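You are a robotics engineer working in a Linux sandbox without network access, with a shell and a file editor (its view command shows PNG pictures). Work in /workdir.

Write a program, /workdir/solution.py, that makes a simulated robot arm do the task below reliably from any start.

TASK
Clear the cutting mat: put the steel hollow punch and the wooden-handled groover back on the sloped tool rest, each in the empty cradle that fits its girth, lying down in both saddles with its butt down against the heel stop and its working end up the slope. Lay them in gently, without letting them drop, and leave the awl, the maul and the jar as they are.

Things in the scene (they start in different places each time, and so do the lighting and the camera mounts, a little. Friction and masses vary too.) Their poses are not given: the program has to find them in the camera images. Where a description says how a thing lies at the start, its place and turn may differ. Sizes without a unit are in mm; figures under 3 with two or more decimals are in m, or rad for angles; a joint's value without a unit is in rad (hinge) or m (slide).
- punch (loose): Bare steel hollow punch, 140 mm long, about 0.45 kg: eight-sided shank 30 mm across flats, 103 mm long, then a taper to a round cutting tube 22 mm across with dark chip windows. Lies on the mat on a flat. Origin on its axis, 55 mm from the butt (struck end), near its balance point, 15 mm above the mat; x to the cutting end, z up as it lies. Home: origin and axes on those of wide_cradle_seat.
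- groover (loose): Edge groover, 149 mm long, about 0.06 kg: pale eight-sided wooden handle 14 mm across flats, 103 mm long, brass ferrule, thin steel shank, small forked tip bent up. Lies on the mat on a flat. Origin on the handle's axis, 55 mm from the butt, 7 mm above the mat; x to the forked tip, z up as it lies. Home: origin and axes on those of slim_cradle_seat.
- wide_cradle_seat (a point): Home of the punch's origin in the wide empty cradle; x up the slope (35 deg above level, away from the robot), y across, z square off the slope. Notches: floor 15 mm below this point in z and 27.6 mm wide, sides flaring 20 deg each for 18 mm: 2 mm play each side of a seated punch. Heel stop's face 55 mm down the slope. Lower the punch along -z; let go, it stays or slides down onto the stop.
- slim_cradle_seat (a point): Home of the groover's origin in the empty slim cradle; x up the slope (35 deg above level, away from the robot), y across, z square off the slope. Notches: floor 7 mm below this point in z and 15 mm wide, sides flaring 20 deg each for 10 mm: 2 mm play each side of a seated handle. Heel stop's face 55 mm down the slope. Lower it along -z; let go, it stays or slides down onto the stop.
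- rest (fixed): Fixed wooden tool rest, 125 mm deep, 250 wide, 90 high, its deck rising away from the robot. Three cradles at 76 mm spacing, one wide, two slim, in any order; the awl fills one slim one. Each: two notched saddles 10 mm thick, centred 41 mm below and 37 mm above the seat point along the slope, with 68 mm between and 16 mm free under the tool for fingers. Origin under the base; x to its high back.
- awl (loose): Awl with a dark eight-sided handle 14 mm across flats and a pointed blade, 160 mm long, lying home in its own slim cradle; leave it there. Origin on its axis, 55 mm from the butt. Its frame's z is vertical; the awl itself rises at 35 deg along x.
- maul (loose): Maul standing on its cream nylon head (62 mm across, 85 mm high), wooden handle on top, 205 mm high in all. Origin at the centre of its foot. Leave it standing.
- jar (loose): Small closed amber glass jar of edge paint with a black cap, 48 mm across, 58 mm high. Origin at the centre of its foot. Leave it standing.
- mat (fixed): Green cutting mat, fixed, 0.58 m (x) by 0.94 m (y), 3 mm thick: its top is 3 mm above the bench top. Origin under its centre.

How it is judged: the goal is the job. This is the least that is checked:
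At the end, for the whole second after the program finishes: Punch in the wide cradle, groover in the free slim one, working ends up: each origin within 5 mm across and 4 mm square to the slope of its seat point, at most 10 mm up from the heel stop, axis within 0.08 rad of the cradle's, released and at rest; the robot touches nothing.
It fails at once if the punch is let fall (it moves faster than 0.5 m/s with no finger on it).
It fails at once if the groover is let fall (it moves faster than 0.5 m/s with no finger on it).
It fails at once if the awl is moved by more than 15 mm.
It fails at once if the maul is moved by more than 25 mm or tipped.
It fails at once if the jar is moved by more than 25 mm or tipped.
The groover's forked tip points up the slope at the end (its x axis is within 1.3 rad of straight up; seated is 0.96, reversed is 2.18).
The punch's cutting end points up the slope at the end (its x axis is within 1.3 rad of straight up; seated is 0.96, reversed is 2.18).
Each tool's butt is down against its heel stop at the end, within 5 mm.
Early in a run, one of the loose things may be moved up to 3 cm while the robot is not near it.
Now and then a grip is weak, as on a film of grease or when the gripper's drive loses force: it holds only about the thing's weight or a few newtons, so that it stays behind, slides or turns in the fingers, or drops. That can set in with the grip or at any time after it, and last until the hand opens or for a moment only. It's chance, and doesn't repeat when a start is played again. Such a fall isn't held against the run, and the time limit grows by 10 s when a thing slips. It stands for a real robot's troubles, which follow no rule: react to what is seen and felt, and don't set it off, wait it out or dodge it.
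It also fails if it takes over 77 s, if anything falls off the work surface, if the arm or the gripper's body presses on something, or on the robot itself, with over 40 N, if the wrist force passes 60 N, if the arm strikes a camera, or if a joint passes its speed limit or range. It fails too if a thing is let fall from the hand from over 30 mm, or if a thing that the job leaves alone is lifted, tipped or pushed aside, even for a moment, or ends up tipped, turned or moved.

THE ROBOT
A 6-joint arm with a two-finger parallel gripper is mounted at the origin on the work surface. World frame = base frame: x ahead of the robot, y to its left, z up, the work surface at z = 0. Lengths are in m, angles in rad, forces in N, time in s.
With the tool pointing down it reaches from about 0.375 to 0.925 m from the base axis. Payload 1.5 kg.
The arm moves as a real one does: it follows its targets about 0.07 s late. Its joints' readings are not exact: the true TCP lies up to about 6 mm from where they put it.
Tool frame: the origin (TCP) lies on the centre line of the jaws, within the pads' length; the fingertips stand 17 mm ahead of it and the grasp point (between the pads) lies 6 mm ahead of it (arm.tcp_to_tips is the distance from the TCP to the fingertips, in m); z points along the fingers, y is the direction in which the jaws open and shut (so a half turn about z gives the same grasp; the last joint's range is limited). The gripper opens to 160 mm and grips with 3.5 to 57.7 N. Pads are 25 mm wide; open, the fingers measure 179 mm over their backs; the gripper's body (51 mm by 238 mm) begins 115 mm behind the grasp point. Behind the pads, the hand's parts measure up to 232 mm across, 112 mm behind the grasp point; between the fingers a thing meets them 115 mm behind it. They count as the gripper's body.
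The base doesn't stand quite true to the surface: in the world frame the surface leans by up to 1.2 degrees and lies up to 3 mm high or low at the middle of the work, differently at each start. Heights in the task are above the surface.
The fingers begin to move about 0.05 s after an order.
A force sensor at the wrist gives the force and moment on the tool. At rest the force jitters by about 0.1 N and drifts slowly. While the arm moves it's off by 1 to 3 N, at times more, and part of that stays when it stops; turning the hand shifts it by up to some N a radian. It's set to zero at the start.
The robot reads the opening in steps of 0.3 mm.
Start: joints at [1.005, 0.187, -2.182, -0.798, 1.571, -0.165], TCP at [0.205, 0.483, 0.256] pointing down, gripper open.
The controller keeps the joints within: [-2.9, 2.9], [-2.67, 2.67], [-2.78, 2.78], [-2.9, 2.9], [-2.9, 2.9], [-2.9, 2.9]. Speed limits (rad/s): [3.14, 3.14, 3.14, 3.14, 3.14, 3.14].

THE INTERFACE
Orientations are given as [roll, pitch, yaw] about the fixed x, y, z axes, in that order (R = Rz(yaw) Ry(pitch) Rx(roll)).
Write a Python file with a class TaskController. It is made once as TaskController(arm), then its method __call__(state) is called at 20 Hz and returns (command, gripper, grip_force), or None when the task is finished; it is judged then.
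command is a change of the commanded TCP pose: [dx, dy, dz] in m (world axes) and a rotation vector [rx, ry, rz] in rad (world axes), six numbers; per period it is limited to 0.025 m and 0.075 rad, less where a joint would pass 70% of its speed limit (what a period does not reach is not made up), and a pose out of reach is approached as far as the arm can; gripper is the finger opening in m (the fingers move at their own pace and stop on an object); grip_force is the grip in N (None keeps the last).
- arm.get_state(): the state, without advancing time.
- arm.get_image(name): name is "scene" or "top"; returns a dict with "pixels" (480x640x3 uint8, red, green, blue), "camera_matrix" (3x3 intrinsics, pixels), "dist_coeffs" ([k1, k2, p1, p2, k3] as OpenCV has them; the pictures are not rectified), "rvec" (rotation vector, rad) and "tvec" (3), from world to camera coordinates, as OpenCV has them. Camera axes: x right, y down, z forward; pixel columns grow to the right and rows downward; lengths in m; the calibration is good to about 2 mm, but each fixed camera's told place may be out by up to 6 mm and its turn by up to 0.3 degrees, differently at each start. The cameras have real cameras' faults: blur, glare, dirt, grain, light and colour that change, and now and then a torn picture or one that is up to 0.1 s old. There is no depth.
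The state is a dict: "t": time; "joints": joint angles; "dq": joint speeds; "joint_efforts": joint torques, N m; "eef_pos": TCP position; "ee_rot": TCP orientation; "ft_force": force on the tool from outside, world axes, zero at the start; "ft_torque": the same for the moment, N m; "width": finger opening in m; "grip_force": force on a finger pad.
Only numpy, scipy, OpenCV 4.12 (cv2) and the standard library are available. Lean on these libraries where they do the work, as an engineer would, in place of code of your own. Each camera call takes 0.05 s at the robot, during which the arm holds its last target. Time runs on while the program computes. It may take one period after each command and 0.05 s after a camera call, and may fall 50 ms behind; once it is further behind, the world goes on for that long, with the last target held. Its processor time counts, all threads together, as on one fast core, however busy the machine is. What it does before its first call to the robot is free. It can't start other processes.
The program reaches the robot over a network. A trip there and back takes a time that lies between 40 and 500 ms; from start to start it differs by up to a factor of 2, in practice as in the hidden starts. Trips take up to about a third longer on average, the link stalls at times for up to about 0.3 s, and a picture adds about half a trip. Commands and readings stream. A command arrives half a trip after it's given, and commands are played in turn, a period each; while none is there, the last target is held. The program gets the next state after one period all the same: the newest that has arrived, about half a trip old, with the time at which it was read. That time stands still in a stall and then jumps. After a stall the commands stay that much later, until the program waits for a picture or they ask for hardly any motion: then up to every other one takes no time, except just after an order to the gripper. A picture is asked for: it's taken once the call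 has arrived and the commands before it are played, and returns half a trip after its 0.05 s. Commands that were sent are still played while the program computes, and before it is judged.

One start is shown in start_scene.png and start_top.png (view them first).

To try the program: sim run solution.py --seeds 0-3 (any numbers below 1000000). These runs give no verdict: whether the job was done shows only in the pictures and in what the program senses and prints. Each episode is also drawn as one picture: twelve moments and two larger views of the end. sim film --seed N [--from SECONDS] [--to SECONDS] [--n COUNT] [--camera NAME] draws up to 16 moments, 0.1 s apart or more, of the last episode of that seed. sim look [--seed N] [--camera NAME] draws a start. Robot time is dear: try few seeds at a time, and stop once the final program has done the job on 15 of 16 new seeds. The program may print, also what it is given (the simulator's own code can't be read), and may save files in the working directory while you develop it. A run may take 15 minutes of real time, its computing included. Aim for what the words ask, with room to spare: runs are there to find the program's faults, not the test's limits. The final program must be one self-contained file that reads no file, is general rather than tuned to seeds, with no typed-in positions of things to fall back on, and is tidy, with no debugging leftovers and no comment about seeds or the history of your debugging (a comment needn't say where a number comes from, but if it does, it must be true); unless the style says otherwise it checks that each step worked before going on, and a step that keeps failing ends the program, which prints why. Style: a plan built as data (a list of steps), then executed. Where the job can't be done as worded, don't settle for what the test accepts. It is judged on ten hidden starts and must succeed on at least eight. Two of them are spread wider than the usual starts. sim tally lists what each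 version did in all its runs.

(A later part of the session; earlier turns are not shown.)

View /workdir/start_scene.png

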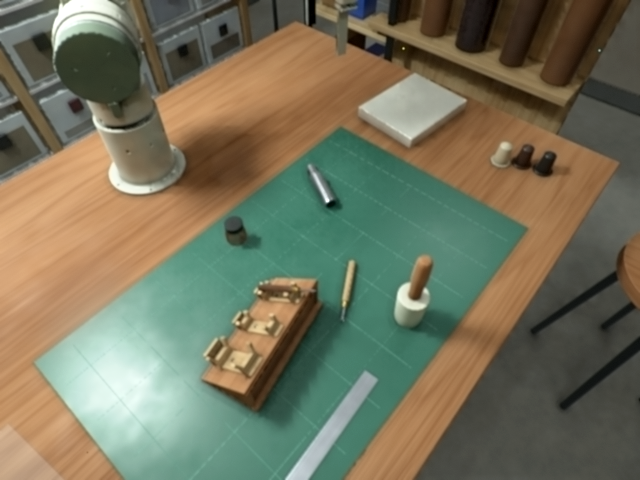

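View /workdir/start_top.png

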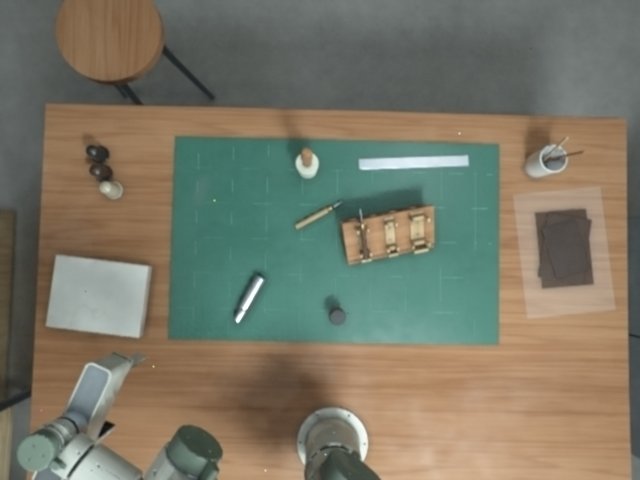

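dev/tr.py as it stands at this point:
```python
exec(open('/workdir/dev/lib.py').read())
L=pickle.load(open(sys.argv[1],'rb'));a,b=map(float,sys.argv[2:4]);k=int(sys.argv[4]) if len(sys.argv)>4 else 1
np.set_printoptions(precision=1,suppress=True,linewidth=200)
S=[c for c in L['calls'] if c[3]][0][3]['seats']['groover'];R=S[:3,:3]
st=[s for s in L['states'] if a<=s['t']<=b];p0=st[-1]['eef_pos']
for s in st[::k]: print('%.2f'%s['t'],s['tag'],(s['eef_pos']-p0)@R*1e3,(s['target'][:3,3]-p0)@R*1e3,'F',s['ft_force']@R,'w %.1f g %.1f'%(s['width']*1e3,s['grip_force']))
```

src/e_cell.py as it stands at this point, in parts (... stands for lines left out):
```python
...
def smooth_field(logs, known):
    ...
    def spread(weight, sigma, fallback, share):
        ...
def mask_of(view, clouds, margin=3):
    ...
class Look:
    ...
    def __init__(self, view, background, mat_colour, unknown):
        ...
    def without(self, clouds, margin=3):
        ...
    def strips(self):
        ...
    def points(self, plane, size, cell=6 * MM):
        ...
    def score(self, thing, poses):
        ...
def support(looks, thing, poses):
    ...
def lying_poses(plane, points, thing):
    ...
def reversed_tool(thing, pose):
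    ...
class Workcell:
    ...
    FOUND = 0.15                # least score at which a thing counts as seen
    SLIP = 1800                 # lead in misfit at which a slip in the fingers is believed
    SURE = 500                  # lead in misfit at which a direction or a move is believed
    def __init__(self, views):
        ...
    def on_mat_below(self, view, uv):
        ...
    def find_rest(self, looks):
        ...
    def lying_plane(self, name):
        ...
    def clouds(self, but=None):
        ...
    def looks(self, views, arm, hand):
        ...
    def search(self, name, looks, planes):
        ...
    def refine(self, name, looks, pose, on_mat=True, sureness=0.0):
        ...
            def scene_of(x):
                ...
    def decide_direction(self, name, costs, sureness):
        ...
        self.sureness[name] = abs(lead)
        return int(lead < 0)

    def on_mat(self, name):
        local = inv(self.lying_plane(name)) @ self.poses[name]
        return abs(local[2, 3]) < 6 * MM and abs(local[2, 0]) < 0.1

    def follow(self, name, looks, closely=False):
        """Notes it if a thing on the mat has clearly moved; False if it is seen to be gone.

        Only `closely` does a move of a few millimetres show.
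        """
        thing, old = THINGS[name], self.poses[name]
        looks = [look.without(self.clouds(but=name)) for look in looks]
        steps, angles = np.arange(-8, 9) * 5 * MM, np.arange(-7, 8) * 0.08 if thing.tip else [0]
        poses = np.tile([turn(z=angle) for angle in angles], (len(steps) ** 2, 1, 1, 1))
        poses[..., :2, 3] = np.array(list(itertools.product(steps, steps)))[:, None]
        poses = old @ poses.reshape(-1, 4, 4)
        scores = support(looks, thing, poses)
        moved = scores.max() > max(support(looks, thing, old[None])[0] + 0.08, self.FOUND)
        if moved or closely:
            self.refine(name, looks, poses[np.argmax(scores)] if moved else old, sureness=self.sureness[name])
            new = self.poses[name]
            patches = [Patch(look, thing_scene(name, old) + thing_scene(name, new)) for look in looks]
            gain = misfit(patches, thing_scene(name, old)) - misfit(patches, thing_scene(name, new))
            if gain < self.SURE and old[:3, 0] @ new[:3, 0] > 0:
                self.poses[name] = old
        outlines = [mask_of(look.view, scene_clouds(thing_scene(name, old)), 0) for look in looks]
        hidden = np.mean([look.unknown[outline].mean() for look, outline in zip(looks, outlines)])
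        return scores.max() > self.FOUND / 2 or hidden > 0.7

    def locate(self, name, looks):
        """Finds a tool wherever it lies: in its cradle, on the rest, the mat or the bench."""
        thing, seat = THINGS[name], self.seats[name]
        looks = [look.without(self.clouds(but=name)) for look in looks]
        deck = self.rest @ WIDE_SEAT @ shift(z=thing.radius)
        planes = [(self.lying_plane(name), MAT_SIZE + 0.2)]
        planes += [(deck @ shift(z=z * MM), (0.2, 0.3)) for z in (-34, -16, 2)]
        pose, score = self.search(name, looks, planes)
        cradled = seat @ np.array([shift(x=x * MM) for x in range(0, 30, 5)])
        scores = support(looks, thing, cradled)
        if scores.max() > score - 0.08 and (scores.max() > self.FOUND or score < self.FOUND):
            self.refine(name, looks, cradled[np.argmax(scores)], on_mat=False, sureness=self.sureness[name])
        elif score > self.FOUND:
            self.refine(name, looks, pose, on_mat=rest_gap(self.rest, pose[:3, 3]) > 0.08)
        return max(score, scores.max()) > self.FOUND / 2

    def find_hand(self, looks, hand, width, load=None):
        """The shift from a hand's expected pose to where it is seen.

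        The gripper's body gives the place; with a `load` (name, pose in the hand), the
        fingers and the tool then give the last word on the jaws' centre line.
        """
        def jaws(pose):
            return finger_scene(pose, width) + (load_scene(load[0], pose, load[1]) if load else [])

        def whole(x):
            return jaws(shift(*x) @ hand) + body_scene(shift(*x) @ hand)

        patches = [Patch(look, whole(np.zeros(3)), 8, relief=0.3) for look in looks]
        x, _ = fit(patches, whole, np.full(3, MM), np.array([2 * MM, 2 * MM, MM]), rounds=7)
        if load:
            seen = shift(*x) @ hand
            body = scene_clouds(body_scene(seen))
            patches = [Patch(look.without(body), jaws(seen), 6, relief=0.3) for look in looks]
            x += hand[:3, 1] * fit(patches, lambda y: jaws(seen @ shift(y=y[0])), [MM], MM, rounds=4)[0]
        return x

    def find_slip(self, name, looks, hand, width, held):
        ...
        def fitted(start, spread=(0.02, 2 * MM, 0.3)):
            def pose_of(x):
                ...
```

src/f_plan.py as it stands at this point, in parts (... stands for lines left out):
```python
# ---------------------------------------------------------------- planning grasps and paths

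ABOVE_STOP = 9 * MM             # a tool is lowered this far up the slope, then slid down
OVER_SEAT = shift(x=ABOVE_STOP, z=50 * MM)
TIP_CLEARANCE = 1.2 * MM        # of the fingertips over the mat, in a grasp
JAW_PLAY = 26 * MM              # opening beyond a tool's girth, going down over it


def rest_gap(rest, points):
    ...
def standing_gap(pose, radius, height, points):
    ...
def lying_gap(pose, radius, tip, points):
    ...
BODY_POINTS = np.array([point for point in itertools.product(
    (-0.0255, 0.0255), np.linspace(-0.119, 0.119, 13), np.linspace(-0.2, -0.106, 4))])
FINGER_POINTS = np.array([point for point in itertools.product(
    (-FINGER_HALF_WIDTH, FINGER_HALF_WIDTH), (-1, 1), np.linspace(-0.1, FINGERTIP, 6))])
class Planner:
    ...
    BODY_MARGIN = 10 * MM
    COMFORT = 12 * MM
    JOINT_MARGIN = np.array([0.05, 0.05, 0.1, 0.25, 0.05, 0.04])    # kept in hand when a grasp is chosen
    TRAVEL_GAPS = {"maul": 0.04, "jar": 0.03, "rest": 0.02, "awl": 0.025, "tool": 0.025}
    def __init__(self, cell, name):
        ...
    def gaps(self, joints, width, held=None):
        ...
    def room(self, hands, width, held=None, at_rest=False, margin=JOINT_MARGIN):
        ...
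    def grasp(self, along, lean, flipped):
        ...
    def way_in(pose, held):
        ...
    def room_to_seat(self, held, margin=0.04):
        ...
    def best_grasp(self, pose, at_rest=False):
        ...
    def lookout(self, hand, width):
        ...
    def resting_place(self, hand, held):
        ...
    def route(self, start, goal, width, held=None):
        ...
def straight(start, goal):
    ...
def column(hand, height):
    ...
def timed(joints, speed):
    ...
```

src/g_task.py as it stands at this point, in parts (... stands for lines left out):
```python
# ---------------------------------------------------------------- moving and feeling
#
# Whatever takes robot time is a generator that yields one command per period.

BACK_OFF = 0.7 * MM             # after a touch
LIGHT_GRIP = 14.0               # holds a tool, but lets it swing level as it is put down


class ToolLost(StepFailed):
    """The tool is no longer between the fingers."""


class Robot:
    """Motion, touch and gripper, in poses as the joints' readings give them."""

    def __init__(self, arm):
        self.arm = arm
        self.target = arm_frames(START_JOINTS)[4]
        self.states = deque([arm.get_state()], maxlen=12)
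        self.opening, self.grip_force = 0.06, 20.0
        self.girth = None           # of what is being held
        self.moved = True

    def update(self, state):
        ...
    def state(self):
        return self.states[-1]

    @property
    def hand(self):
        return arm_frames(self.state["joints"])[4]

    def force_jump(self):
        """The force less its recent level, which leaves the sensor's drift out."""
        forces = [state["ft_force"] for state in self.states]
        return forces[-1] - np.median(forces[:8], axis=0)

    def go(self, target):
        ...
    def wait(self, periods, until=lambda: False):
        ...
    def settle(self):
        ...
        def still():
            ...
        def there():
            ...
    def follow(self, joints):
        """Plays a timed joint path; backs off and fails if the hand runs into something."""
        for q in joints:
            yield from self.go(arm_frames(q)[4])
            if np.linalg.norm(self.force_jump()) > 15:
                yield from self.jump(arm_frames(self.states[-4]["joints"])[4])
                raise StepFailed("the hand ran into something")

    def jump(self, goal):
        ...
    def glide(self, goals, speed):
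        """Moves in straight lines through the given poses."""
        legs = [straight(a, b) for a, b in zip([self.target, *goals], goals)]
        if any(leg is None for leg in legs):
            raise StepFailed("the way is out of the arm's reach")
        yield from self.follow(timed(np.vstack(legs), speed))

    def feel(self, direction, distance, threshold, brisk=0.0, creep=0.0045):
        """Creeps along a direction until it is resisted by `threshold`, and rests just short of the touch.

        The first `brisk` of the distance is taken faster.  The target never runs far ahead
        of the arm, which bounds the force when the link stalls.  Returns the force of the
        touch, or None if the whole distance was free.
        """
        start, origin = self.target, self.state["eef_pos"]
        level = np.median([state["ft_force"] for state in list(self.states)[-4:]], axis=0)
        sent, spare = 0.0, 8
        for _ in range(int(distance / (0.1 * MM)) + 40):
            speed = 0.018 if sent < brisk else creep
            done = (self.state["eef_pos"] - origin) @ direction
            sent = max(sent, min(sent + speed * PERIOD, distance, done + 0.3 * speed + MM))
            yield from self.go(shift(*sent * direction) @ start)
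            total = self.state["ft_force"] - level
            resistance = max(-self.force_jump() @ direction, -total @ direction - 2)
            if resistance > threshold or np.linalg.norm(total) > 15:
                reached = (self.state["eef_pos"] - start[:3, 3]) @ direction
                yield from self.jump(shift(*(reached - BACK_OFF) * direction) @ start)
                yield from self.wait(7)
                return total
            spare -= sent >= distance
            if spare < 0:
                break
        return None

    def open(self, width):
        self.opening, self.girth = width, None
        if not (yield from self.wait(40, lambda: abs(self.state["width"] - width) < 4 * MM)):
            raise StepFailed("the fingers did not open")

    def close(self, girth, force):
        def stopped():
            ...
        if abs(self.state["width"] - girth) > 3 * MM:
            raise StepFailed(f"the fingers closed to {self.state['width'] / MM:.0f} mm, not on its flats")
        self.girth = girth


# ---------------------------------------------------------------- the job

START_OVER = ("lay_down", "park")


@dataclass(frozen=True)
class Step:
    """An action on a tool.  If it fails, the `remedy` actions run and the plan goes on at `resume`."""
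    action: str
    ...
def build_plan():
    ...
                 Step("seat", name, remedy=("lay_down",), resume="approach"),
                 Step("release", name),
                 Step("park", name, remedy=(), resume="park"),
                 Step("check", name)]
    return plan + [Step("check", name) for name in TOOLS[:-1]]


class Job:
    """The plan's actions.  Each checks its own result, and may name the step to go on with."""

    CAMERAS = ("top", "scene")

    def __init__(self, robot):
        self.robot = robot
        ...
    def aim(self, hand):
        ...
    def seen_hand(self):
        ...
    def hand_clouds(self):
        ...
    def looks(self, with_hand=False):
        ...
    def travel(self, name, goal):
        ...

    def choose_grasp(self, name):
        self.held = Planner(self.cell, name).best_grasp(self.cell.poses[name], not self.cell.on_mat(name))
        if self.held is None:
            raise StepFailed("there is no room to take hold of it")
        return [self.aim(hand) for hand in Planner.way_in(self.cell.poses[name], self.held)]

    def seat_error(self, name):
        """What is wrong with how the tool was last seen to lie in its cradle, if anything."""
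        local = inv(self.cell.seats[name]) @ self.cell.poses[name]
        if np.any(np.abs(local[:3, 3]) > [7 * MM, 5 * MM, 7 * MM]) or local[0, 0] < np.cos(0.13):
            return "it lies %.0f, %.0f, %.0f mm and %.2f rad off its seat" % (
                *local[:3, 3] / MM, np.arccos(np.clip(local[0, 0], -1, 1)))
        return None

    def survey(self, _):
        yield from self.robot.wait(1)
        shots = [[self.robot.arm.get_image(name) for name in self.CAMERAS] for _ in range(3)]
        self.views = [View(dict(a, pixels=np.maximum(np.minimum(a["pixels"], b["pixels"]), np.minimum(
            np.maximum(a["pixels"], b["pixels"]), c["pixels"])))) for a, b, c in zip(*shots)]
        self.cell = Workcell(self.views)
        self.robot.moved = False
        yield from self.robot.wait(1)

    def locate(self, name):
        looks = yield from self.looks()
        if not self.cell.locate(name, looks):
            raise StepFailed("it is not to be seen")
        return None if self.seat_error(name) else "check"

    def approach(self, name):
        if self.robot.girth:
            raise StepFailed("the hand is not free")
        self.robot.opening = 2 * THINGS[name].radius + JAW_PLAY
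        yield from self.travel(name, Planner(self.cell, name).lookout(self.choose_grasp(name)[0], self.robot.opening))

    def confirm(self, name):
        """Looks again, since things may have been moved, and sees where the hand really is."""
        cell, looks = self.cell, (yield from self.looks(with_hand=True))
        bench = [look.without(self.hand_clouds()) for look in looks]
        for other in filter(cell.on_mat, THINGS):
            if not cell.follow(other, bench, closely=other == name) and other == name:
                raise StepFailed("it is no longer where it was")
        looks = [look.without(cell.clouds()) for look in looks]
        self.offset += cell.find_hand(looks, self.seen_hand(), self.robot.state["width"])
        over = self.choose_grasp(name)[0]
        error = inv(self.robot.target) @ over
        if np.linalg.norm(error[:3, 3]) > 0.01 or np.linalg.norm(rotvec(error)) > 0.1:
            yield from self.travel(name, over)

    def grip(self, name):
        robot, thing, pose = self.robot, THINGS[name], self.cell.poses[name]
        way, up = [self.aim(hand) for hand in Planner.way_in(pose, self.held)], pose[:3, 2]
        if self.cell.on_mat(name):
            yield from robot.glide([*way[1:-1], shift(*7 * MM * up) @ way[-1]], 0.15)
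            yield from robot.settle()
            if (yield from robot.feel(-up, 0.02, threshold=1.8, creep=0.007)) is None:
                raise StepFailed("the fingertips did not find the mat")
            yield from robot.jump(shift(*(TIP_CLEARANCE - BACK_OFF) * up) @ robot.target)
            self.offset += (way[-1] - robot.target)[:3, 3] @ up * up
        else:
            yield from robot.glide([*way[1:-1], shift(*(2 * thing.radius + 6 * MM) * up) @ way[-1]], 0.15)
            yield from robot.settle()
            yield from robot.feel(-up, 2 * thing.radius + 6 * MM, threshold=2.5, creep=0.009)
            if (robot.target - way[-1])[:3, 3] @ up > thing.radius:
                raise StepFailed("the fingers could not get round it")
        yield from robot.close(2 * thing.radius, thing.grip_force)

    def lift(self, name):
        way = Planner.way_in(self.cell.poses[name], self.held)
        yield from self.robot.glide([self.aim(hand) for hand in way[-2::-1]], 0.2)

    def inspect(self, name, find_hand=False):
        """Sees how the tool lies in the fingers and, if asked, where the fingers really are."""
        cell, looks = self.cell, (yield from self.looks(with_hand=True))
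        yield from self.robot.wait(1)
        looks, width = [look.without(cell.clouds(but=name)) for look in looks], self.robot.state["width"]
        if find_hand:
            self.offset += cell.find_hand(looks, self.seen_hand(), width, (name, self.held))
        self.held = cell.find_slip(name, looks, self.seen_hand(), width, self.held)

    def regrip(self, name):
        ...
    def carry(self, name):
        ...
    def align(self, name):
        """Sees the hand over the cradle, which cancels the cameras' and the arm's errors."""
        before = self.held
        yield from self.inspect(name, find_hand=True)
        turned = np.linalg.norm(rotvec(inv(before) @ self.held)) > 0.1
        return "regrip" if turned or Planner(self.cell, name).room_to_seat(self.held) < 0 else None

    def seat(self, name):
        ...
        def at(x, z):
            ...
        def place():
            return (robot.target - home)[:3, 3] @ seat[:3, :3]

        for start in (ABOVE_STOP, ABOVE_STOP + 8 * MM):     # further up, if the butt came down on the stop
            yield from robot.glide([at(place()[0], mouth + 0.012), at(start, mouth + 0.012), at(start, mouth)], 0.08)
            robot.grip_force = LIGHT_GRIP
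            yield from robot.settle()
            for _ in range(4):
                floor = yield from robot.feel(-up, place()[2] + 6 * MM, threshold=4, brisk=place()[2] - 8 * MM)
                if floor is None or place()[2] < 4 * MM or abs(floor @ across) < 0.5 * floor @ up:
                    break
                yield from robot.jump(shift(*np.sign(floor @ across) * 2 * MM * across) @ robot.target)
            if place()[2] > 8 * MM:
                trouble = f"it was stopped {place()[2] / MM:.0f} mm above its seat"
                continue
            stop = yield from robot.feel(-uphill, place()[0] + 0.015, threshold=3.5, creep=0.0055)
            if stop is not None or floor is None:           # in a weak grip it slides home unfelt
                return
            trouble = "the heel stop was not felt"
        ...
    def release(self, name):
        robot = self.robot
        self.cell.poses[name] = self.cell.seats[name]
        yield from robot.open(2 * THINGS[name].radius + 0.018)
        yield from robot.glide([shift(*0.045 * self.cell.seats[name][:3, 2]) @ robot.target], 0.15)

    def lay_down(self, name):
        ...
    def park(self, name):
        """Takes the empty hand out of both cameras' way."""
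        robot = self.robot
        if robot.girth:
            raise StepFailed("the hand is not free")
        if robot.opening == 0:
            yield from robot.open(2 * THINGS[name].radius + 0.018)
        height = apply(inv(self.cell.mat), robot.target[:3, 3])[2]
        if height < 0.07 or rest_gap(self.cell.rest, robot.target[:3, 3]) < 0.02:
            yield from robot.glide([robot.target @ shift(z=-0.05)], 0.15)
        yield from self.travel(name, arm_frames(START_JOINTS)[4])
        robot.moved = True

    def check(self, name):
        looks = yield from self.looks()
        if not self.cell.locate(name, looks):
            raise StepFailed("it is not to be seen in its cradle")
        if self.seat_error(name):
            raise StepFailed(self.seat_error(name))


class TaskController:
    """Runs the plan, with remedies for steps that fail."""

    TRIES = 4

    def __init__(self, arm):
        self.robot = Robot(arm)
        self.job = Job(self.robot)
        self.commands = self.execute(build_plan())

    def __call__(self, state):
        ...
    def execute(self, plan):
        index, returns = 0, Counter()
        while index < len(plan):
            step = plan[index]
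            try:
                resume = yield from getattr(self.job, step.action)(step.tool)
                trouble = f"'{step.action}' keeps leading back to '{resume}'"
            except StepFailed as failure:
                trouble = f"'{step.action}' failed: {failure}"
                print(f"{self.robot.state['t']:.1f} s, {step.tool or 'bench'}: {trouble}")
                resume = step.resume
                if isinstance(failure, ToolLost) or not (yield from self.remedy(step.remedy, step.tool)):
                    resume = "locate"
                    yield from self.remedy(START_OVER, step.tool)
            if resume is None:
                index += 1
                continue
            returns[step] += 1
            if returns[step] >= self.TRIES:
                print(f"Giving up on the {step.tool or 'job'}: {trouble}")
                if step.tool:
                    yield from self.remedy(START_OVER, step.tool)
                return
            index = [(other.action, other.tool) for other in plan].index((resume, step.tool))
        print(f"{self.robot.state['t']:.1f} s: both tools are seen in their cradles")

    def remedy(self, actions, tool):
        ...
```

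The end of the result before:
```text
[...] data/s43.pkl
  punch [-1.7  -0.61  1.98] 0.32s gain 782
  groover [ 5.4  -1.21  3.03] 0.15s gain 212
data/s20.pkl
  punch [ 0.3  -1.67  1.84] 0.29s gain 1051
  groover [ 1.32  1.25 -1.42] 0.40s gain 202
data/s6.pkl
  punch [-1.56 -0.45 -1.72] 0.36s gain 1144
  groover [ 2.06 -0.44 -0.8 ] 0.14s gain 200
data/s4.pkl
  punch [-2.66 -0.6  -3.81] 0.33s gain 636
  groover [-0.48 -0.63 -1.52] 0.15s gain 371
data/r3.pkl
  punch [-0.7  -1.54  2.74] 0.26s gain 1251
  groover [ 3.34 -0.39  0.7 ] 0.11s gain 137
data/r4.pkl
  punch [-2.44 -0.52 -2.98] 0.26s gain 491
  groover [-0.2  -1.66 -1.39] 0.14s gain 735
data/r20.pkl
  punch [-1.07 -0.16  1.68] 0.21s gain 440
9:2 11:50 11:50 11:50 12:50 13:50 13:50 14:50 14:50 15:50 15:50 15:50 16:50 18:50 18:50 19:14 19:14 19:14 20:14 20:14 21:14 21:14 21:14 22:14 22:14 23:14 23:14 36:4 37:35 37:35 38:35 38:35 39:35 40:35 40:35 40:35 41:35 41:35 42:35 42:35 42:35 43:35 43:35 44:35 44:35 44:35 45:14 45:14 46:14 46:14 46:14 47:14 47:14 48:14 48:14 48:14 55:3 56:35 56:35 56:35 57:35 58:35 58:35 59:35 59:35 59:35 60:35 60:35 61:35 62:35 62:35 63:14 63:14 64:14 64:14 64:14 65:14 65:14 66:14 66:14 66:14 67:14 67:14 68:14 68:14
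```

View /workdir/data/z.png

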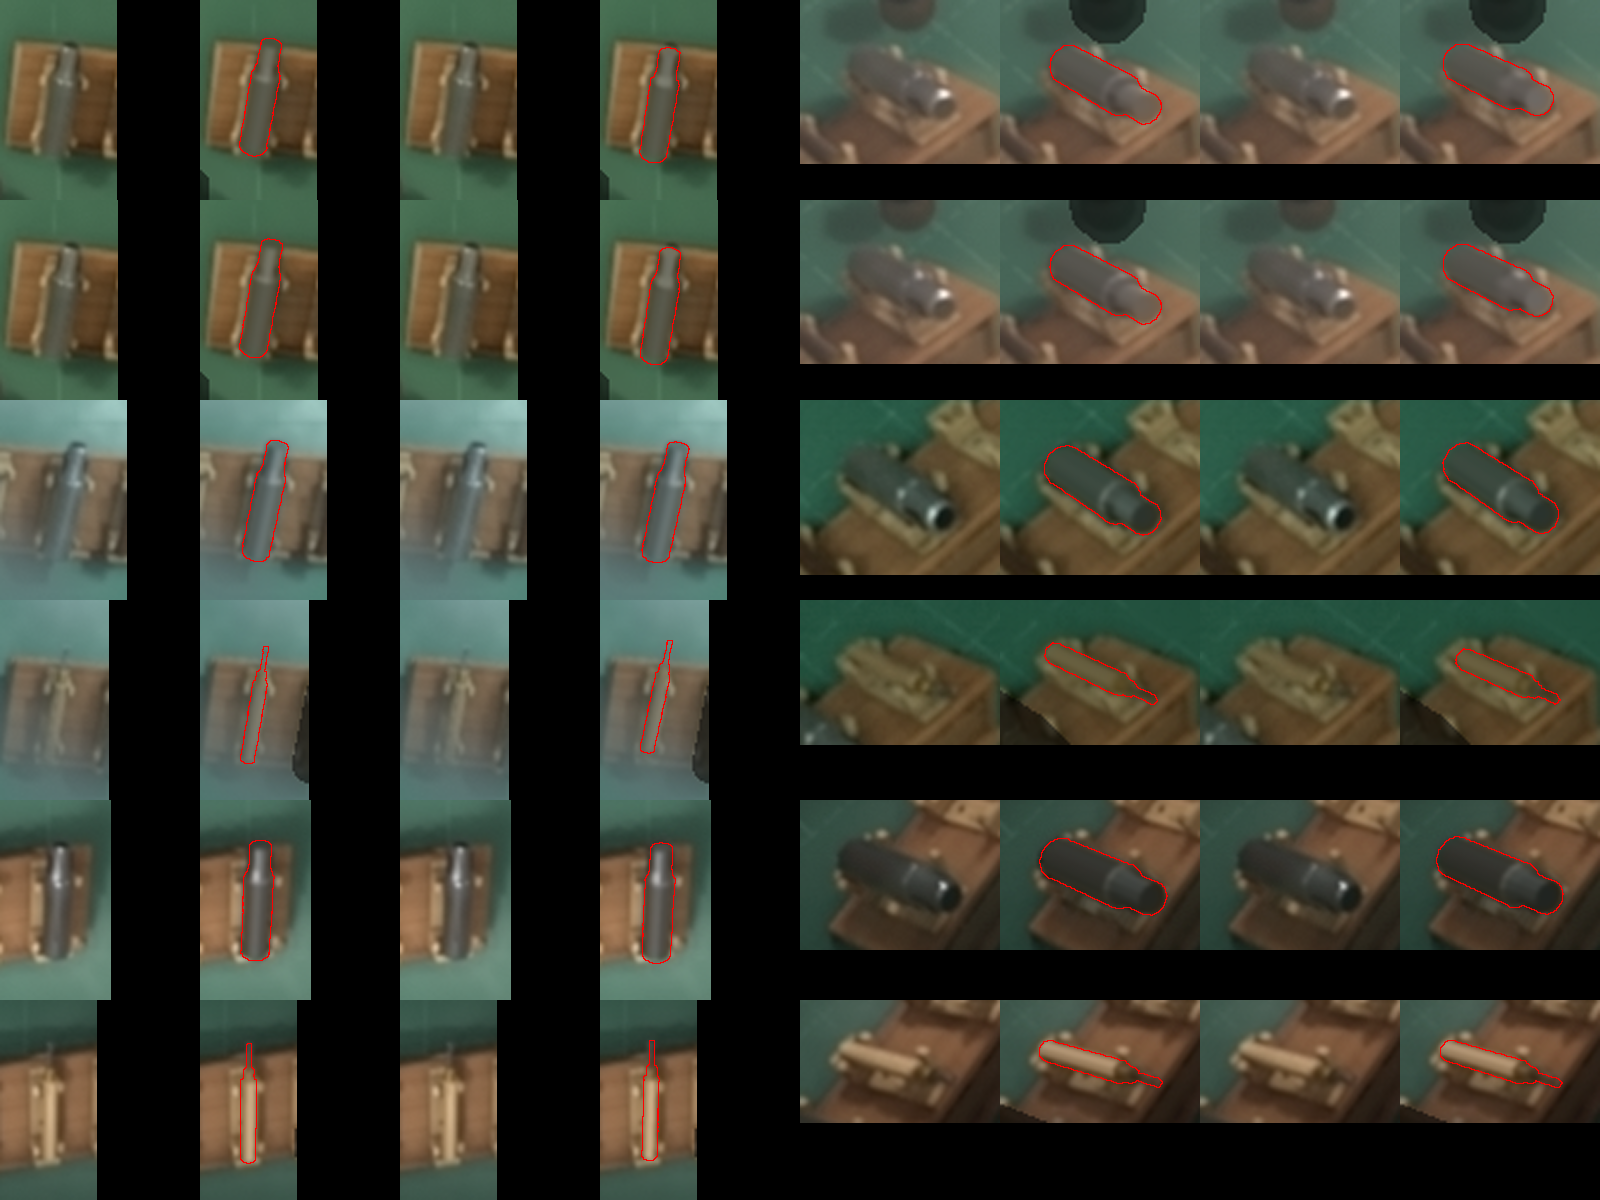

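```bash
cd /workdir && export OPENBLAS_NUM_THREADS=1; python - <<'E'
exec(open('/workdir/dev/lib.py').read())
s0=Workcell.search
def search(s,name,looks,planes):
    r=s0(s,name,looks,planes)
    if len(planes)>1:
        seat=s.seats[name];print('   ',name,'best %.2f at'%r[1],None if r[0] is None else (inv(seat)@r[0])[:3,3]*1e3,'cradle',support(looks,THINGS[name],seat@np.array([shift(x=x*MM) for x in range(0,30,5)])))
    return r
Workcell.search=search
for n in 's29 s39 s43 s20 s6 s4 r3 r4'.split():
    L=load(f'data/{n}.pkl');c=L['cell'];S=L['states'];F=np.array([s['ft_force'] for s in S]);pk={}
    for i in range(20,len(S)):
        d=np.linalg.norm(F[i]);pk[S[i]['tag']]=max(pk.get(S[i]['tag'],(0,0)),(round(d),round(S[i]['t'],1)))
    print(n,{k:v for k,v in pk.items() if v[0]>10})
    for call in L['calls']:
        if call[0] in('check','locate') and call[2]+1<len(L['shots']) and call[2]>6:
            print(' ',call[0],end='');looks,hand,st=looks_at(L,call,True);c.locate(call[1],looks)
E
```

```text
s29 {'grip': (22, 11.5), 'seat': (16, 38.0)}
  check    punch best 0.54 at [-13.   2.  -1.] cradle [0.52 0.51 0.49 0.45 0.42 0.4 ]
  locate    punch best 0.54 at [-13.   2.  -1.] cradle [0.53 0.51 0.49 0.45 0.42 0.4 ]
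  check    punch best 0.54 at [-7.  2. -1.] cradle [0.52 0.51 0.48 0.45 0.42 0.4 ]
s39 {'grip': (35, 9.7), 'seat': (14, 64.9)}
  check    punch best 0.66 at [-7. -0. -1.] cradle [0.65 0.62 0.59 0.56 0.52 0.48]
  locate    groover best 0.57 at [-16.03 141.28 -77.54] cradle [-0.04 -0.04 -0.04 -0.04 -0.05 -0.05]
  check    groover best 0.12 at [51.98  1.74 -1.  ] cradle [0.07 0.1  0.08 0.09 0.12 0.1 ]
  locate    groover best 0.13 at [51.98  1.74 -1.  ] cradle [0.08 0.1  0.09 0.1  0.13 0.1 ]
s43 {'grip': (41, 43.3), 'carry': (17, 16.8), 'seat': (14, 53.6)}
  check    punch best 0.61 at [-7. -2. -1.] cradle [0.59 0.55 0.51 0.48 0.42 0.4 ]
  locate    groover best 0.55 at [-154.75  511.11   18.71] cradle [ 0.    0.   -0.   -0.   -0.01 -0.  ]
  check    groover best 0.20 at [-8.02 -6.26 -1.  ] cradle [0.23 0.26 0.2  0.18 0.14 0.14]
s20 {'approach': (13, 30.4), 'grip': (19, 9.6), 'carry': (15, 13.8), 'seat': (13, 47.3)}
  check    punch best 0.76 at [-7. -0. -1.] cradle [0.72 0.69 0.66 0.58 0.54 0.53]
  locate    groover best 0.16 at [-304.41  657.    123.66] cradle [ 0.02  0.01  0.   -0.01 -0.01 -0.01]
  check    groover best 0.36 at [-11.98   7.74 -19.  ] cradle [0.23 0.22 0.2  0.16 0.15 0.19]
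s6 {'grip': (29, 37.8), 'lift': (13, 10.8), 'seat': (15, 47.9), 'park': (13, 26.3)}
  check    punch best 0.67 at [-13.   0.  -1.] cradle [0.63 0.63 0.61 0.53 0.47 0.46]
  locate    groover best 0.36 at [  19.36  357.24 -103.33] cradle [0.   0.   0.01 0.   0.   0.  ]
  check    groover best 0.17 at [ 12.02   1.74 -19.  ] cradle [0.21 0.22 0.19 0.14 0.11 0.16]
s4 {'grip': (24, 11.3), 'park': (12, 70.6), 'inspect': (11, 31.1), 'seat': (16, 65.8)}
  locate    punch best 0.68 at [-113.1   361.07   -9.91] cradle [ 0.    0.    0.   -0.   -0.01 -0.  ]
  check    punch best 0.76 at [-13.  -2.  -1.] cradle [0.75 0.71 0.7  0.63 0.57 0.57]
  locate    groover best 0.58 at [-230.18  450.35   70.31] cradle [ 0.01  0.    0.   -0.01 -0.01 -0.  ]
  check    groover best 0.32 at [ -0.   8. -19.] cradle [0.27 0.27 0.25 0.17 0.16 0.19]
r3 {'grip': (19, 37.2), 'seat': (14, 23.5)}
  check    punch best 0.56 at [-6.87 -5.96 -1.  ] cradle [0.52 0.51 0.5  0.48 0.45 0.43]
  locate    groover best 0.61 at [-36.81 508.42 -64.78] cradle [0.01 0.03 0.02 0.02 0.02 0.02]
  check    groover best 0.25 at [33.98 -0.26 -1.  ] cradle [0.23 0.27 0.25 0.22 0.23 0.21]
r4 {'grip': (26, 11.9), 'carry': (11, 16.3), 'seat': (13, 61.5)}
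  check    punch best 0.75 at [-13.  -2.  -1.] cradle [0.75 0.71 0.69 0.62 0.57 0.56]
  locate    groover best 0.58 at [-230.18  450.35   70.31] cradle [ 0.01  0.    0.   -0.01 -0.   -0.  ]
  check    groover best 0.31 at [-11.98   1.74 -19.  ] cradle [0.29 0.28 0.26 0.18 0.18 0.2 ]
```

```bash
cd /workdir && export OPENBLAS_NUM_THREADS=1; sed -i 's/R=S\[:3,:3\]/R=S[:3,:3] if len(sys.argv)<6 else np.eye(3)/' dev/tr.py; python dev/tr.py data/s43.pkl 40.8 44 1 w;echo; python dev/tr.py data/s39.pkl 9 10.2 1 w; echo; python dev/tr.py data/s43.pkl 16.2 17.3 1 w
```

```text
40.86 grip [ 0.5  0.7 52.4] [-0.4 -0.1  6.3] F [ 0.2 -2.2  0.2] w 39.9 g 0.0
40.91 grip [ 0.   0.5 44.6] [-0.4 -0.1  5.2] F [-1.2 -2.8 -0.3] w 39.9 g 0.0
40.94 grip [-0.1  0.4 39.5] [-0.4 -0.1  4.9] F [-1.  -2.7 -0.5] w 39.9 g 0.0
40.98 grip [-0.1  0.4 33.2] [-0.4 -0.1  4.8] F [-0.4 -3.  -0.3] w 39.9 g 0.0
41.06 grip [-0.2  0.3 22.3] [-0.4 -0.1  4.8] F [-0.3 -2.7 -0.7] w 39.9 g 0.0
41.11 grip [-0.4  0.2 15.7] [-0.4 -0.1  4.8] F [-0.4 -3.  -1.4] w 39.9 g 0.0
41.16 grip [-0.8 -0.  10.2] [-0.4 -0.1  4.8] F [ 0.4 -3.3 -1.1] w 39.9 g 0.0
41.21 grip [-1.2 -0.2  6.2] [-0.4 -0.1  4.8] F [-0.1 -2.9 -1.1] w 39.9 g 0.0
41.26 grip [-1.3 -0.3  4. ] [-0.4 -0.1  4.8] F [-0.4 -2.8 -1.2] w 39.9 g 0.0
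41.30 grip [-1.1 -0.2  3.5] [-0.4 -0.1  4.8] F [-0.5 -2.9 -0.6] w 39.9 g 0.0
41.34 grip [-0.7  0.1  3.8] [-0.4 -0.1  4.8] F [-0.4 -2.7 -0.1] w 39.9 g 0.0
41.40 grip [-0.1  0.4  4.5] [-0.4 -0.1  4.8] F [-0.1 -2.6 -0.2] w 39.9 g 0.0
41.46 grip [0.2 0.4 4.9] [-0.4 -0.1  4.8] F [-0.8 -3.  -0. ] w 39.9 g 0.0
41.48 grip [0.3 0.5 5.2] [-0.4 -0.1  4.8] F [-0.5 -2.7  0.2] w 39.9 g 0.0
41.54 grip [0.5 0.7 5.4] [-0.4 -0.1  4.8] F [-0.2 -2.7  0. ] w 39.9 g 0.0
41.59 grip [0.5 0.6 5.5] [-0.4 -0.1  4.8] F [-0.4 -2.7 -0.1] w 39.9 g 0.0
41.67 grip [0.5 0.7 5.5] [-0.4 -0.1  4.5] F [-0.4 -2.6 -0.1] w 39.9 g 0.0
41.70 grip [0.5 0.6 5.5] [-0.4 -0.1  4.1] F [-0.4 -2.7 -0.1] w 39.9 g 0.0
41.75 grip [0.3 0.6 5.4] [-0.4 -0.1  3.8] F [-0.4 -2.5 -0. ] w 39.9 g 0.0
41.81 grip [0.2 0.5 5.4] [-0.4 -0.1  3.4] F [-0.5 -2.6 -0.1] w 39.9 g 0.0
41.86 grip [0.2 0.4 5.4] [-0.4 -0.1  3.1] F [-0.4 -2.7 -0.2] w 39.9 g 0.0
41.91 grip [0.2 0.3 5.4] [-0.4 -0.1  2.7] F [-0.4 -2.7 -0. ] w 39.9 g 0.0
41.92 grip [0.2 0.3 5.4] [-0.4 -0.1  2.4] F [-0.4 -2.7 -0. ] w 39.9 g 0.0
41.92 grip [0.2 0.3 5.4] [-0.4 -0.1  2. ] F [-0.4 -2.7 -0. ] w 39.9 g 0.0
41.92 grip [0.2 0.3 5.4] [-0.4 -0.1  1.7] F [-0.4 -2.7 -0. ] w 39.9 g 0.0
42.11 grip [-0.4 -0.1  3.8] [-0.4 -0.1  1.3] F [-0.1 -2.7  0. ] w 39.9 g 0.0
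42.15 grip [-0.6 -0.2  3.4] [-0.4 -0.1  1. ] F [-0.4 -2.9 -0.2] w 39.9 g 0.0
42.21 grip [-0.6 -0.2  3.4] [-0.4 -0.1  0.6] F [-0.4 -2.8  0.1] w 39.9 g 0.0
42.26 grip [-0.5 -0.2  3.4] [-0.4 -0.1  0.3] F [-0.1 -2.6  0.4] w 39.9 g 0.0
42.31 grip [-0.5 -0.2  3.2] [-0.4 -0.1 -0.1] F [-0.1 -2.8  0.1] w 39.9 g 0.0
42.36 grip [-0.5 -0.2  2.7] [-0.4 -0.1 -0.4] F [-0.4 -2.7 -0. ] w 39.9 g 0.0
42.40 grip [-0.5 -0.2  2.4] [-0.4 -0.1 -0.8] F [-0.3 -2.6 -0.1] w 39.9 g 0.0
42.46 grip [-0.4 -0.1  1.9] [-0.4 -0.1 -1.1] F [-0.2 -2.7  0. ] w 39.9 g 0.0
42.51 grip [-0.3 -0.1  1.6] [-0.4 -0.1 -1.5] F [-0.1 -2.7 -0.1] w 39.9 g 0.0
42.55 grip [-0.3 -0.1  1.3] [-0.4 -0.1 -1.8] F [-0.3 -2.6 -0. ] w 39.9 g 0.0
42.61 grip [-0.3 -0.1  0.9] [-0.4 -0.1 -2.2] F [-0.4 -2.7 -0.1] w 39.9 g 0.0
42.66 grip [-0.3 -0.1  0.5] [-0.4 -0.1 -2.5] F [-0.3 -2.7 -0. ] w 39.9 g 0.0
42.69 grip [-0.2 -0.   0.3] [-0.4 -0.1 -2.9] F [-0.4 -2.6  0.1] w 39.9 g 0.0
42.75 grip [-0.2 -0.  -0.1] [-0.4 -0.1 -3.2] F [-0.3 -2.7  0.2] w 39.9 g 0.0
42.80 grip [-0.2 -0.  -0.4] [-0.4 -0.1 -3.6] F [-0.1 -2.6  0.3] w 39.9 g 0.0
42.87 grip [-0.2 -0.  -0.9] [-0.4 -0.1 -3.9] F [-0.3 -2.7  0.1] w 39.9 g 0.0
42.91 grip [-0.2 -0.  -1.1] [-0.4 -0.1 -0.4] F [-2.3 -3.3  5.1] w 39.9 g 2.7
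42.96 grip [-0.2 -0.  -1.2] [-0.4 -0.1 -0.4] F [-3.8 -4.2  8.9] w 39.9 g 4.5
43.01 grip [-0.1 -0.  -1.2] [-0.4 -0.1 -0.4] F [-5.5 -5.2 13.6] w 40.2 g 6.9
43.06 grip [-0.1  0.  -1.2] [-0.4 -0.1 -0.4] F [-7.6 -6.2 18.6] w 40.2 g 9.3
43.10 grip [-0.1  0.  -1.2] [-0.4 -0.1 -0.4] F [-9.2 -6.7 22.5] w 40.2 g 11.2
43.15 grip [-0.1  0.  -1.2] [-0.4 -0.1 -0.4] F [-11.1  -7.6  27.5] w 40.2 g 13.7
43.21 grip [-0.1  0.  -1.2] [-0.4 -0.1 -0.4] F [-13.3  -8.8  33. ] w 40.2 g 16.5
43.26 grip [-0.1  0.  -1.2] [-0.4 -0.1 -0.4] F [-14.9  -9.4  37.6] w 40.2 g 18.8
43.31 grip [-0.1  0.  -1.2] [-0.4 -0.1  0.1] F [-7.1 -5.6 17. ] w 40.2 g 8.6
43.37 grip [ 0.3  0.1 -0.5] [-0.4 -0.1  0.1] F [ 0.8 -3.   0.3] w 40.2 g 0.0
43.41 grip [ 0.3  0.2 -0. ] [-0.4 -0.1  0.1] F [-0.3 -2.9  0.6] w 39.9 g 0.0
43.46 grip [ 0.2  0.2 -0.2] [-0.4 -0.1  0.1] F [-0.2 -2.5  0.1] w 39.9 g 0.0
43.48 grip [ 0.1  0.  -0.4] [-0.4 -0.1  0.1] F [-0.2 -2.9 -0.3] w 39.9 g 0.0
43.55 grip [ 0.   0.  -0.4] [-0.4 -0.1  0.1] F [-0.3 -2.7  0.3] w 39.9 g 0.0
43.61 grip [-0.2 -0.1 -0.5] [-0.4 -0.1  0.1] F [-0.3 -2.8 -0.2] w 39.9 g 0.0
43.66 grip [-0.2 -0.1 -0.4] [-0.4 -0.1  0.1] F [-0.2 -2.9 -0.2] w 37.7 g 0.0
43.70 grip [ 0.   0.  -0.1] [-0.4 -0.1  0.1] F [-0.1 -2.3  0.2] w 31.8 g 0.0
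43.75 grip [ 0.  -0.  -0.1] [-0.4 -0.1  0.1] F [-0.2 -2.7 -0.1] w 22.9 g 0.0
43.81 grip [ 0.  0. -0.] [-0.4 -0.1  0.1] F [-0.1 -2.8 -0.1] w 13.7 g 35.0
43.85 grip [-0.  -0.  -0.1] [-0.4 -0.1  0.1] F [-0.3 -2.8 -0.7] w 13.7 g 35.0
43.91 lift [-0. -0. -0.] [-0.4 -0.1  0.3] F [-0.3 -2.8 -0.7] w 13.7 g 35.0
43.96 lift [0. 0. 0.] [-0.3 -0.1  1.1] F [-0.3 -2.8 -0.6] w 13.7 g 35.0

9.02 grip [-0.4 -0.1  1.3] [-0.6 -0.1 -1.2] F [-0.7  0.2  0.1] w 56.1 g 0.0
9.07 grip [-0.4 -0.1  1. ] [-0.6 -0.1 -1.5] F [-1.   0.1  0.1] w 56.1 g 0.0
9.09 grip [-0.4 -0.1  0.8] [-0.6 -0.1 -1.9] F [-0.8  0.2  0.1] w 56.1 g 0.0
9.14 grip [-0.4 -0.1  0.4] [-0.6 -0.1 -2.2] F [-0.9  0.1  0. ] w 56.1 g 0.0
9.21 grip [-0.4 -0.1 -0. ] [-0.6 -0.1 -2.6] F [-0.6  0.1  0.1] w 56.1 g 0.0
9.26 grip [-0.4 -0.1 -0.4] [-0.6 -0.1 -2.9] F [-0.6  0.2  0.1] w 56.1 g 0.0
9.31 grip [-0.4 -0.1 -0.7] [-0.6 -0.1 -3.3] F [-0.5  0.2  0.1] w 56.1 g 0.0
9.36 grip [-0.4 -0.  -1.1] [-0.6 -0.  -3.6] F [-0.3  0.3  0.2] w 56.1 g 0.0
9.41 grip [-0.4 -0.  -1.2] [-0.6 -0.1 -0.5] F [-3.5 -0.8  4.7] w 56.1 g 2.2
9.46 grip [-0.3 -0.  -1.2] [-0.6 -0.1 -0.5] F [-6.8 -2.  11.4] w 56.1 g 5.7
9.52 grip [-0.3 -0.  -1.2] [-0.6 -0.1 -0.5] F [-10.   -2.9  16.5] w 56.1 g 8.3
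9.56 grip [-0.3 -0.  -1.2] [-0.6 -0.1 -0.5] F [-12.2  -3.7  20. ] w 56.1 g 10.1
9.61 grip [-0.2  0.  -1.2] [-0.6 -0.1 -0.5] F [-14.7  -4.4  24.2] w 56.1 g 12.3
9.67 grip [-0.2  0.  -1.3] [-0.6 -0.1 -0.5] F [-17.9  -5.4  29.5] w 56.1 g 14.9
9.72 grip [-0.2  0.  -1.2] [-0.6 -0.1 -0.5] F [-13.9  -4.3  22.6] w 56.1 g 11.4
9.77 grip [-0.2  0.  -1. ] [-0.6 -0.1 -0.5] F [-0.9  0.1 -0.6] w 56.1 g 0.0
9.81 grip [ 0.4 -0.  -0.3] [-0.6 -0.1  0. ] F [-0.3  0.   0.2] w 56.1 g 0.0
9.85 grip [0.5 0.1 0. ] [-0.6 -0.1  0. ] F [-0.5  0.2  0.7] w 56.1 g 0.0
9.91 grip [-0.2  0.1 -0.6] [-0.6 -0.1  0. ] F [-0.9  0.5 -0.7] w 56.1 g 0.0
9.96 grip [-0.4 -0.1 -0.8] [-0.6 -0.1  0. ] F [-0.7  0.1 -0.6] w 56.1 g 0.0
10.01 grip [-0.   0.  -0.5] [-0.6 -0.1  0. ] F [-0.1  0.3  0.4] w 56.1 g 0.0
10.06 grip [-0.3  0.  -0.4] [-0.6 -0.1  0. ] F [-0.9  0.3 -0. ] w 55.8 g 0.0
10.12 grip [-0.2  0.  -0.2] [-0.6 -0.1  0. ] F [-0.5  0.3  0.1] w 49.1 g 0.0
10.15 grip [0. 0. 0.] [-0.6 -0.1  0. ] F [-0.5  0.2  0.2] w 43.5 g 0.0

16.24 carry [-50.5  81.6 -95.2] [-49.1  81.7 -66. ] F [-1.9 -2.7 -3.8] w 29.6 g 49.9
16.29 carry [-50.5  81.6 -95. ] [-48.4  81.4 -49.6] F [-2.  -2.7 -4.2] w 29.6 g 49.9
16.33 carry [-50.6  81.5 -94.6] [-47.5  80.1 -32.1] F [-1.7 -2.7 -4.7] w 29.6 g 49.9
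16.37 carry [-51.   81.4 -93.8] [-45.9  77.3 -16.5] F [-1.7 -2.9 -5.1] w 29.6 g 49.9
16.37 carry [-51.   81.4 -93.8] [-43.   72.6  -4.8] F [-1.7 -2.9 -5.1] w 29.6 g 49.9
16.37 carry [-51.   81.4 -93.8] [-38.5  66.    2.2] F [-1.7 -2.9 -5.1] w 29.6 g 49.9
16.37 carry [-51.   81.4 -93.8] [-32.6  57.5   5.3] F [-1.7 -2.9 -5.1] w 29.6 g 49.9
16.58 carry [-44.4  83.9 -59.6] [-25.9  47.7   5.7] F [1.6 0.1 4.8] w 29.6 g 49.9
16.64 carry [-43.9  82.6 -59.4] [-19.1  37.1   5. ] F [ 0.4 -4.1 -0.6] w 29.6 g 49.9
16.68 carry [-47.6  82.  -63.4] [-12.5  26.1   4. ] F [-1.9 -3.5 -5. ] w 29.6 g 49.9
16.74 carry [-55.   81.2 -66.5] [-6.1 14.8  3.1] F [ -0.9  -1.2 -12.7] w 29.6 g 49.9
16.77 carry [-59.1  79.4 -62.1] [-0.1  3.2  2.3] F [ -6.9  -4.  -15.4] w 29.6 g 49.9
16.83 carry [-56.3  79.7 -40.8] [ 5.7 -8.6  1.6] F [-4.2 -0.4 -7.6] w 29.6 g 49.9
16.89 carry [-46.4  78.  -14.5] [ 11.1 -20.7   1. ] F [-1.4 -0.3  0.6] w 29.6 g 49.9
16.93 carry [-40.2  74.4  -0.7] [ 16.2 -33.    0.4] F [-1.5 -0.5  2.9] w 29.6 g 49.9
16.98 carry [-34.6  68.    8. ] [ 21.  -45.5  -0.1] F [-2.2 -1.   1.7] w 29.6 g 49.9
17.04 carry [-29.2  57.2   9.5] [ 25.4 -58.3  -0.5] F [-2.  -2.2 -1. ] w 29.6 g 49.9
17.09 carry [-24.5  46.3   7.1] [ 29.5 -71.3  -0.9] F [-2.1 -2.6 -4.3] w 29.6 g 49.9
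17.13 carry [-19.4  36.9   5.2] [ 33.2 -84.4  -1.1] F [-1.2 -2.2 -4.2] w 29.6 g 49.9
17.18 carry [-14.1  27.3   3.5] [ 36.5 -97.7  -1.3] F [-0.6 -2.4 -3.8] w 29.6 g 49.9
17.24 carry [-5.9 11.8  1.1] [  39.5 -111.2   -1.4] F [-1.4 -2.9 -4.5] w 29.6 g 49.9
17.29 carry [0. 0. 0.] [  42.1 -124.9   -1.5] F [-1.  -3.  -4.9] w 29.6 g 49.9
```

```bash
cd /workdir && export OPENBLAS_NUM_THREADS=1; python - <<'E'
exec(open('dev/sub.py').read())
sub('src/e_cell.py',[
(("        if scores.max() > score - 0.08 and","    def find_hand"),'''        local = np.eye(4) if pose is None else inv(seat) @ pose
        in_line = abs(local[1, 3]) < 0.012 and abs(local[0, 0]) > 0.97
        if score < max(scores.max() + 0.08, self.FOUND) or in_line and scores.max() > self.FOUND / 3:
            self.refine(name, looks, cradled[np.argmax(scores)], on_mat=False, sureness=self.sureness[name])
            return scores.max() > self.FOUND / 3
        self.refine(name, looks, pose, on_mat=rest_gap(self.rest, pose[:3, 3]) > 0.08)
        return True

''')])
sub('src/f_plan.py',[("ABOVE_STOP = 9 * MM ","ABOVE_STOP = 8 * MM ")])
sub('src/g_task.py',[
(("    def force_jump","    def go("),'''    def force(self):
        return np.median([state["ft_force"] for state in list(self.states)[-3:]], axis=0)

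'''),
("maxlen=12","maxlen=8"),
('''        for q in joints:
            yield from self.go(arm_frames(q)[4])
            if np.linalg.norm(self.force_jump()) > 15:
''','''        forces = [self.force()]
        for q in joints:
            yield from self.go(arm_frames(q)[4])
            forces.append(self.state["ft_force"])
            if np.linalg.norm(last_jump(forces)) > 22:
'''),
("class Robot:",'''def last_jump(forces):
    """The newest force less its recent level, which leaves the sensor's drift out."""
    return forces[-1] - np.median(forces[-12:-4] or forces[:1], axis=0)


class Robot:'''),
(("    def feel(self","    def open(self"),'''    def feel(self, direction, distance, threshold, brisk=0.0):
        """Creeps along a direction until it is resisted by `threshold`, and rests just short of the touch.

        The first `brisk` of the distance is taken faster.  The target never runs far ahead
        of the arm, which bounds the force when the link stalls.  Returns the force of the
        touch, or None if the whole distance was free.
        """
        start, origin, forces = self.target, self.state["eef_pos"], [self.force()]
        sent, spare = 0.0, 8
        for _ in range(int(distance / (0.1 * MM)) + 40):
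            speed, lead = (0.018, 5.5 * MM) if sent < brisk else (0.0065, 2 * MM)
            done = (self.state["eef_pos"] - origin) @ direction
            sent = max(sent, min(sent + speed * PERIOD, distance, done + lead))
            yield from self.go(shift(*sent * direction) @ start)
            forces.append(self.state["ft_force"])
            total = forces[-1] - forces[0]
            if max(-last_jump(forces) @ direction, -total @ direction - 2) > threshold or np.linalg.norm(total) > 15:
                reached = (self.state["eef_pos"] - start[:3, 3]) @ direction
                yield from self.jump(shift(*(reached - BACK_OFF) * direction) @ start)
                yield from self.wait(3)
                yield from self.wait(11, lambda: (forces[0] - self.force()) @ direction < 0.6 * threshold)
                return total
            spare -= sent >= distance
            if spare < 0:
                break
        return None

'''),
(", creep=0.007",""),(", creep=0.009",""),(", creep=0.0055",""),
(("START_OVER = ","class Job:"),'''START_OVER = ("lay_down", "park", "locate")
TIME_LIMIT = 77.0


@dataclass(frozen=True)
class Step:
    """An action on a tool.  If it fails, the `remedy` actions run and the plan goes on at `resume`."""
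    action: str
    tool: str = None
    remedy: tuple = START_OVER
    resume: str = "approach"
    unless_home: bool = True    # passed over once the tool is in its cradle


def build_plan():
    plan = [Step("survey", remedy=(), resume="survey")]
    for name in TOOLS:
        plan += [Step("approach", name),
                 Step("confirm", name),
                 Step("grip", name),
                 Step("lift", name),
                 Step("inspect", name),
                 Step("regrip", name),
                 Step("carry", name),
                 Step("align", name),
                 Step("seat", name, remedy=("lay_down",)),
                 Step("release", name)]
    return plan + [Step("check", name, unless_home=False) for name in TOOLS]


'''),
("as seen\n\n    def aim","as seen\n        self.home = set()           # the tools that are in their cradles\n        self.stopped = set()        # those that were felt to meet their heel stops\n\n    def aim"),
(("    def seat_error","    def survey"),'''    def seat_error(self, name):
        """What is wrong with how the tool was last seen to lie in its cradle, if anything.

        Along the slope touch is much finer than sight, so there sight only counts without it.
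        """
        local = inv(self.cell.seats[name]) @ self.cell.poses[name]
        allowed = np.array([20 if name in self.stopped else 4, 6, 8]) * MM
        if np.any(np.abs(local[:3, 3]) > allowed) or local[0, 0] < np.cos(0.17):
            return "it lies %.0f, %.0f, %.0f mm and %.2f rad off its seat" % (
                *local[:3, 3] / MM, np.arccos(np.clip(local[0, 0], -1, 1)))
        return None

    def watch(self, looks, name):
        """Follows the things on the mat; returns those that are gone.  The tool `name` counts as busy."""
        cell, bench = self.cell, [look.without(self.hand_clouds()) for look in looks]
        lying = [other for other in THINGS if cell.on_mat(other) and not (other == name and self.robot.girth)]
        return [other for other in lying if not cell.follow(other, bench)]

'''),
(("    def locate(self","    def approach"),'''    def locate(self, name):
        looks = yield from self.looks()
        self.home.discard(name)
        if not self.cell.locate(name, looks):
            raise StepFailed("it is not to be seen")
        if not self.seat_error(name):
            self.home.add(name)

'''),
(("        bench = [look.without(self.hand_clouds()) for look in looks]\n        for other","        looks = [look.without(cell.clouds())"),'''        if name in self.watch(looks, name):
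            raise StepFailed("it is no longer where it was")
'''),
("        yield from robot.close(2","        self.stopped.discard(name)\n        yield from robot.close(2"),
("        looks, width = [look.without(cell.clouds(but=name))","        if at_cradle:\n            self.watch(looks, name)\n        looks, width = [look.without(cell.clouds(but=name))"),
("find_hand=False","at_cradle=False"),("if find_hand:","if at_cradle:"),("find_hand=True","at_cradle=True"),
('''and, if asked, where the fingers really are."""''','''and, at the cradle, where the fingers really are."""'''),
(("            stop = yield from robot.feel(-uphill",'            trouble = "the heel'),'''            yield from robot.wait(2)
            stop = yield from robot.feel(-uphill, place()[0] + 0.015, threshold=3.5)
            if stop is not None and place()[0] > 4.5 * MM:  # sooner than expected: make sure
                stop = yield from robot.feel(-uphill, place()[0] + 0.015, threshold=6)
            if stop is not None:
                self.stopped.add(name)
            if stop is not None or floor is None:           # in a weak grip it slides home unfelt
                return
'''),
("        yield from robot.glide([shift(*0.045 * self.cell.seats[name][:3, 2]) @ robot.target], 0.15)\n","        yield from robot.glide([shift(*0.045 * self.cell.seats[name][:3, 2]) @ robot.target], 0.15)\n        self.home.add(name)\n"),
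(("    def check(self","class TaskController"),'''    def check(self, name):
        """Sees the tool in its cradle, with the arm out of the way."""
        if not np.allclose(self.robot.target, PARKED, atol=0.01):
            if self.robot.state["t"] > TIME_LIMIT - 7 and self.stopped == set(TOOLS):
                print(f"No time is left to look at the {name}; it was felt against its heel stop")
                return
            yield from self.park(name)
        yield from self.locate(name)
        if name not in self.home:
            raise StepFailed(self.seat_error(name))


'''),
("self.target = arm_frames(START_JOINTS)[4]","self.target = PARKED"),("travel(name, arm_frames(START_JOINTS)[4])","travel(name, PARKED)"),
("BACK_OFF = 0.7","PARKED = arm_frames(START_JOINTS)[4]\nBACK_OFF = 0.7"),
('''            step = plan[index]
''','''            step = plan[index]
            if step.unless_home and step.tool in self.job.home:
                index += 1
                continue
'''),
('resume = "locate"\n','resume = "approach"\n'),
("both tools are seen in their cradles","both tools are in their cradles"),
("self.remedy(START_OVER, step.tool)\n                return","self.remedy((\"lay_down\", \"park\"), step.tool)\n                return"),
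("way[-1]], 0.15)\n            yield from robot.settle()\n            if","way[-1]], 0.2)\n            yield from robot.settle()\n            if"),
])
sub('src/e_cell.py',[("def follow(self, name, looks, closely=False):","def follow(self, name, looks):"),
('''if it is seen to be gone.

        Only `closely` does a move of a few millimetres show.
        """''','''if it is seen to be gone."""'''),("if moved or closely:","if moved or thing.tip:")])
E
sed -n '/^class TaskController/,$p' src/g_task.py
```

```text
class TaskController:
    """Runs the plan, with remedies for steps that fail."""

    TRIES = 4

    def __init__(self, arm):
        self.robot = Robot(arm)
        self.job = Job(self.robot)
        self.commands = self.execute(build_plan())

    def __call__(self, state):
        self.robot.update(state)
        return next(self.commands, None)

    def execute(self, plan):
        index, returns = 0, Counter()
        while index < len(plan):
            step = plan[index]
            if step.unless_home and step.tool in self.job.home:
                index += 1
                continue
            try:
                resume = yield from getattr(self.job, step.action)(step.tool)
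                trouble = f"'{step.action}' keeps leading back to '{resume}'"
            except StepFailed as failure:
                trouble = f"'{step.action}' failed: {failure}"
                print(f"{self.robot.state['t']:.1f} s, {step.tool or 'bench'}: {trouble}")
                resume = step.resume
                if isinstance(failure, ToolLost) or not (yield from self.remedy(step.remedy, step.tool)):
                    resume = "approach"
                    yield from self.remedy(START_OVER, step.tool)
            if resume is None:
                index += 1
                continue
            returns[step] += 1
            if returns[step] >= self.TRIES:
                print(f"Giving up on the {step.tool or 'job'}: {trouble}")
                if step.tool:
                    yield from self.remedy(("lay_down", "park"), step.tool)
                return
            index = [(other.action, other.tool) for other in plan].index((resume, step.tool))
        print(f"{self.robot.state['t']:.1f} s: both tools are in their cradles")

    def remedy(self, actions, tool):
        """Runs the actions; returns whether they all worked."""
        worked = True
        for action in actions:
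            try:
                yield from getattr(self.job, action)(tool)
            except StepFailed as failure:
                print(f"{self.robot.state['t']:.1f} s, {tool}: '{action}' failed: {failure}")
                worked = False
        return worked
```

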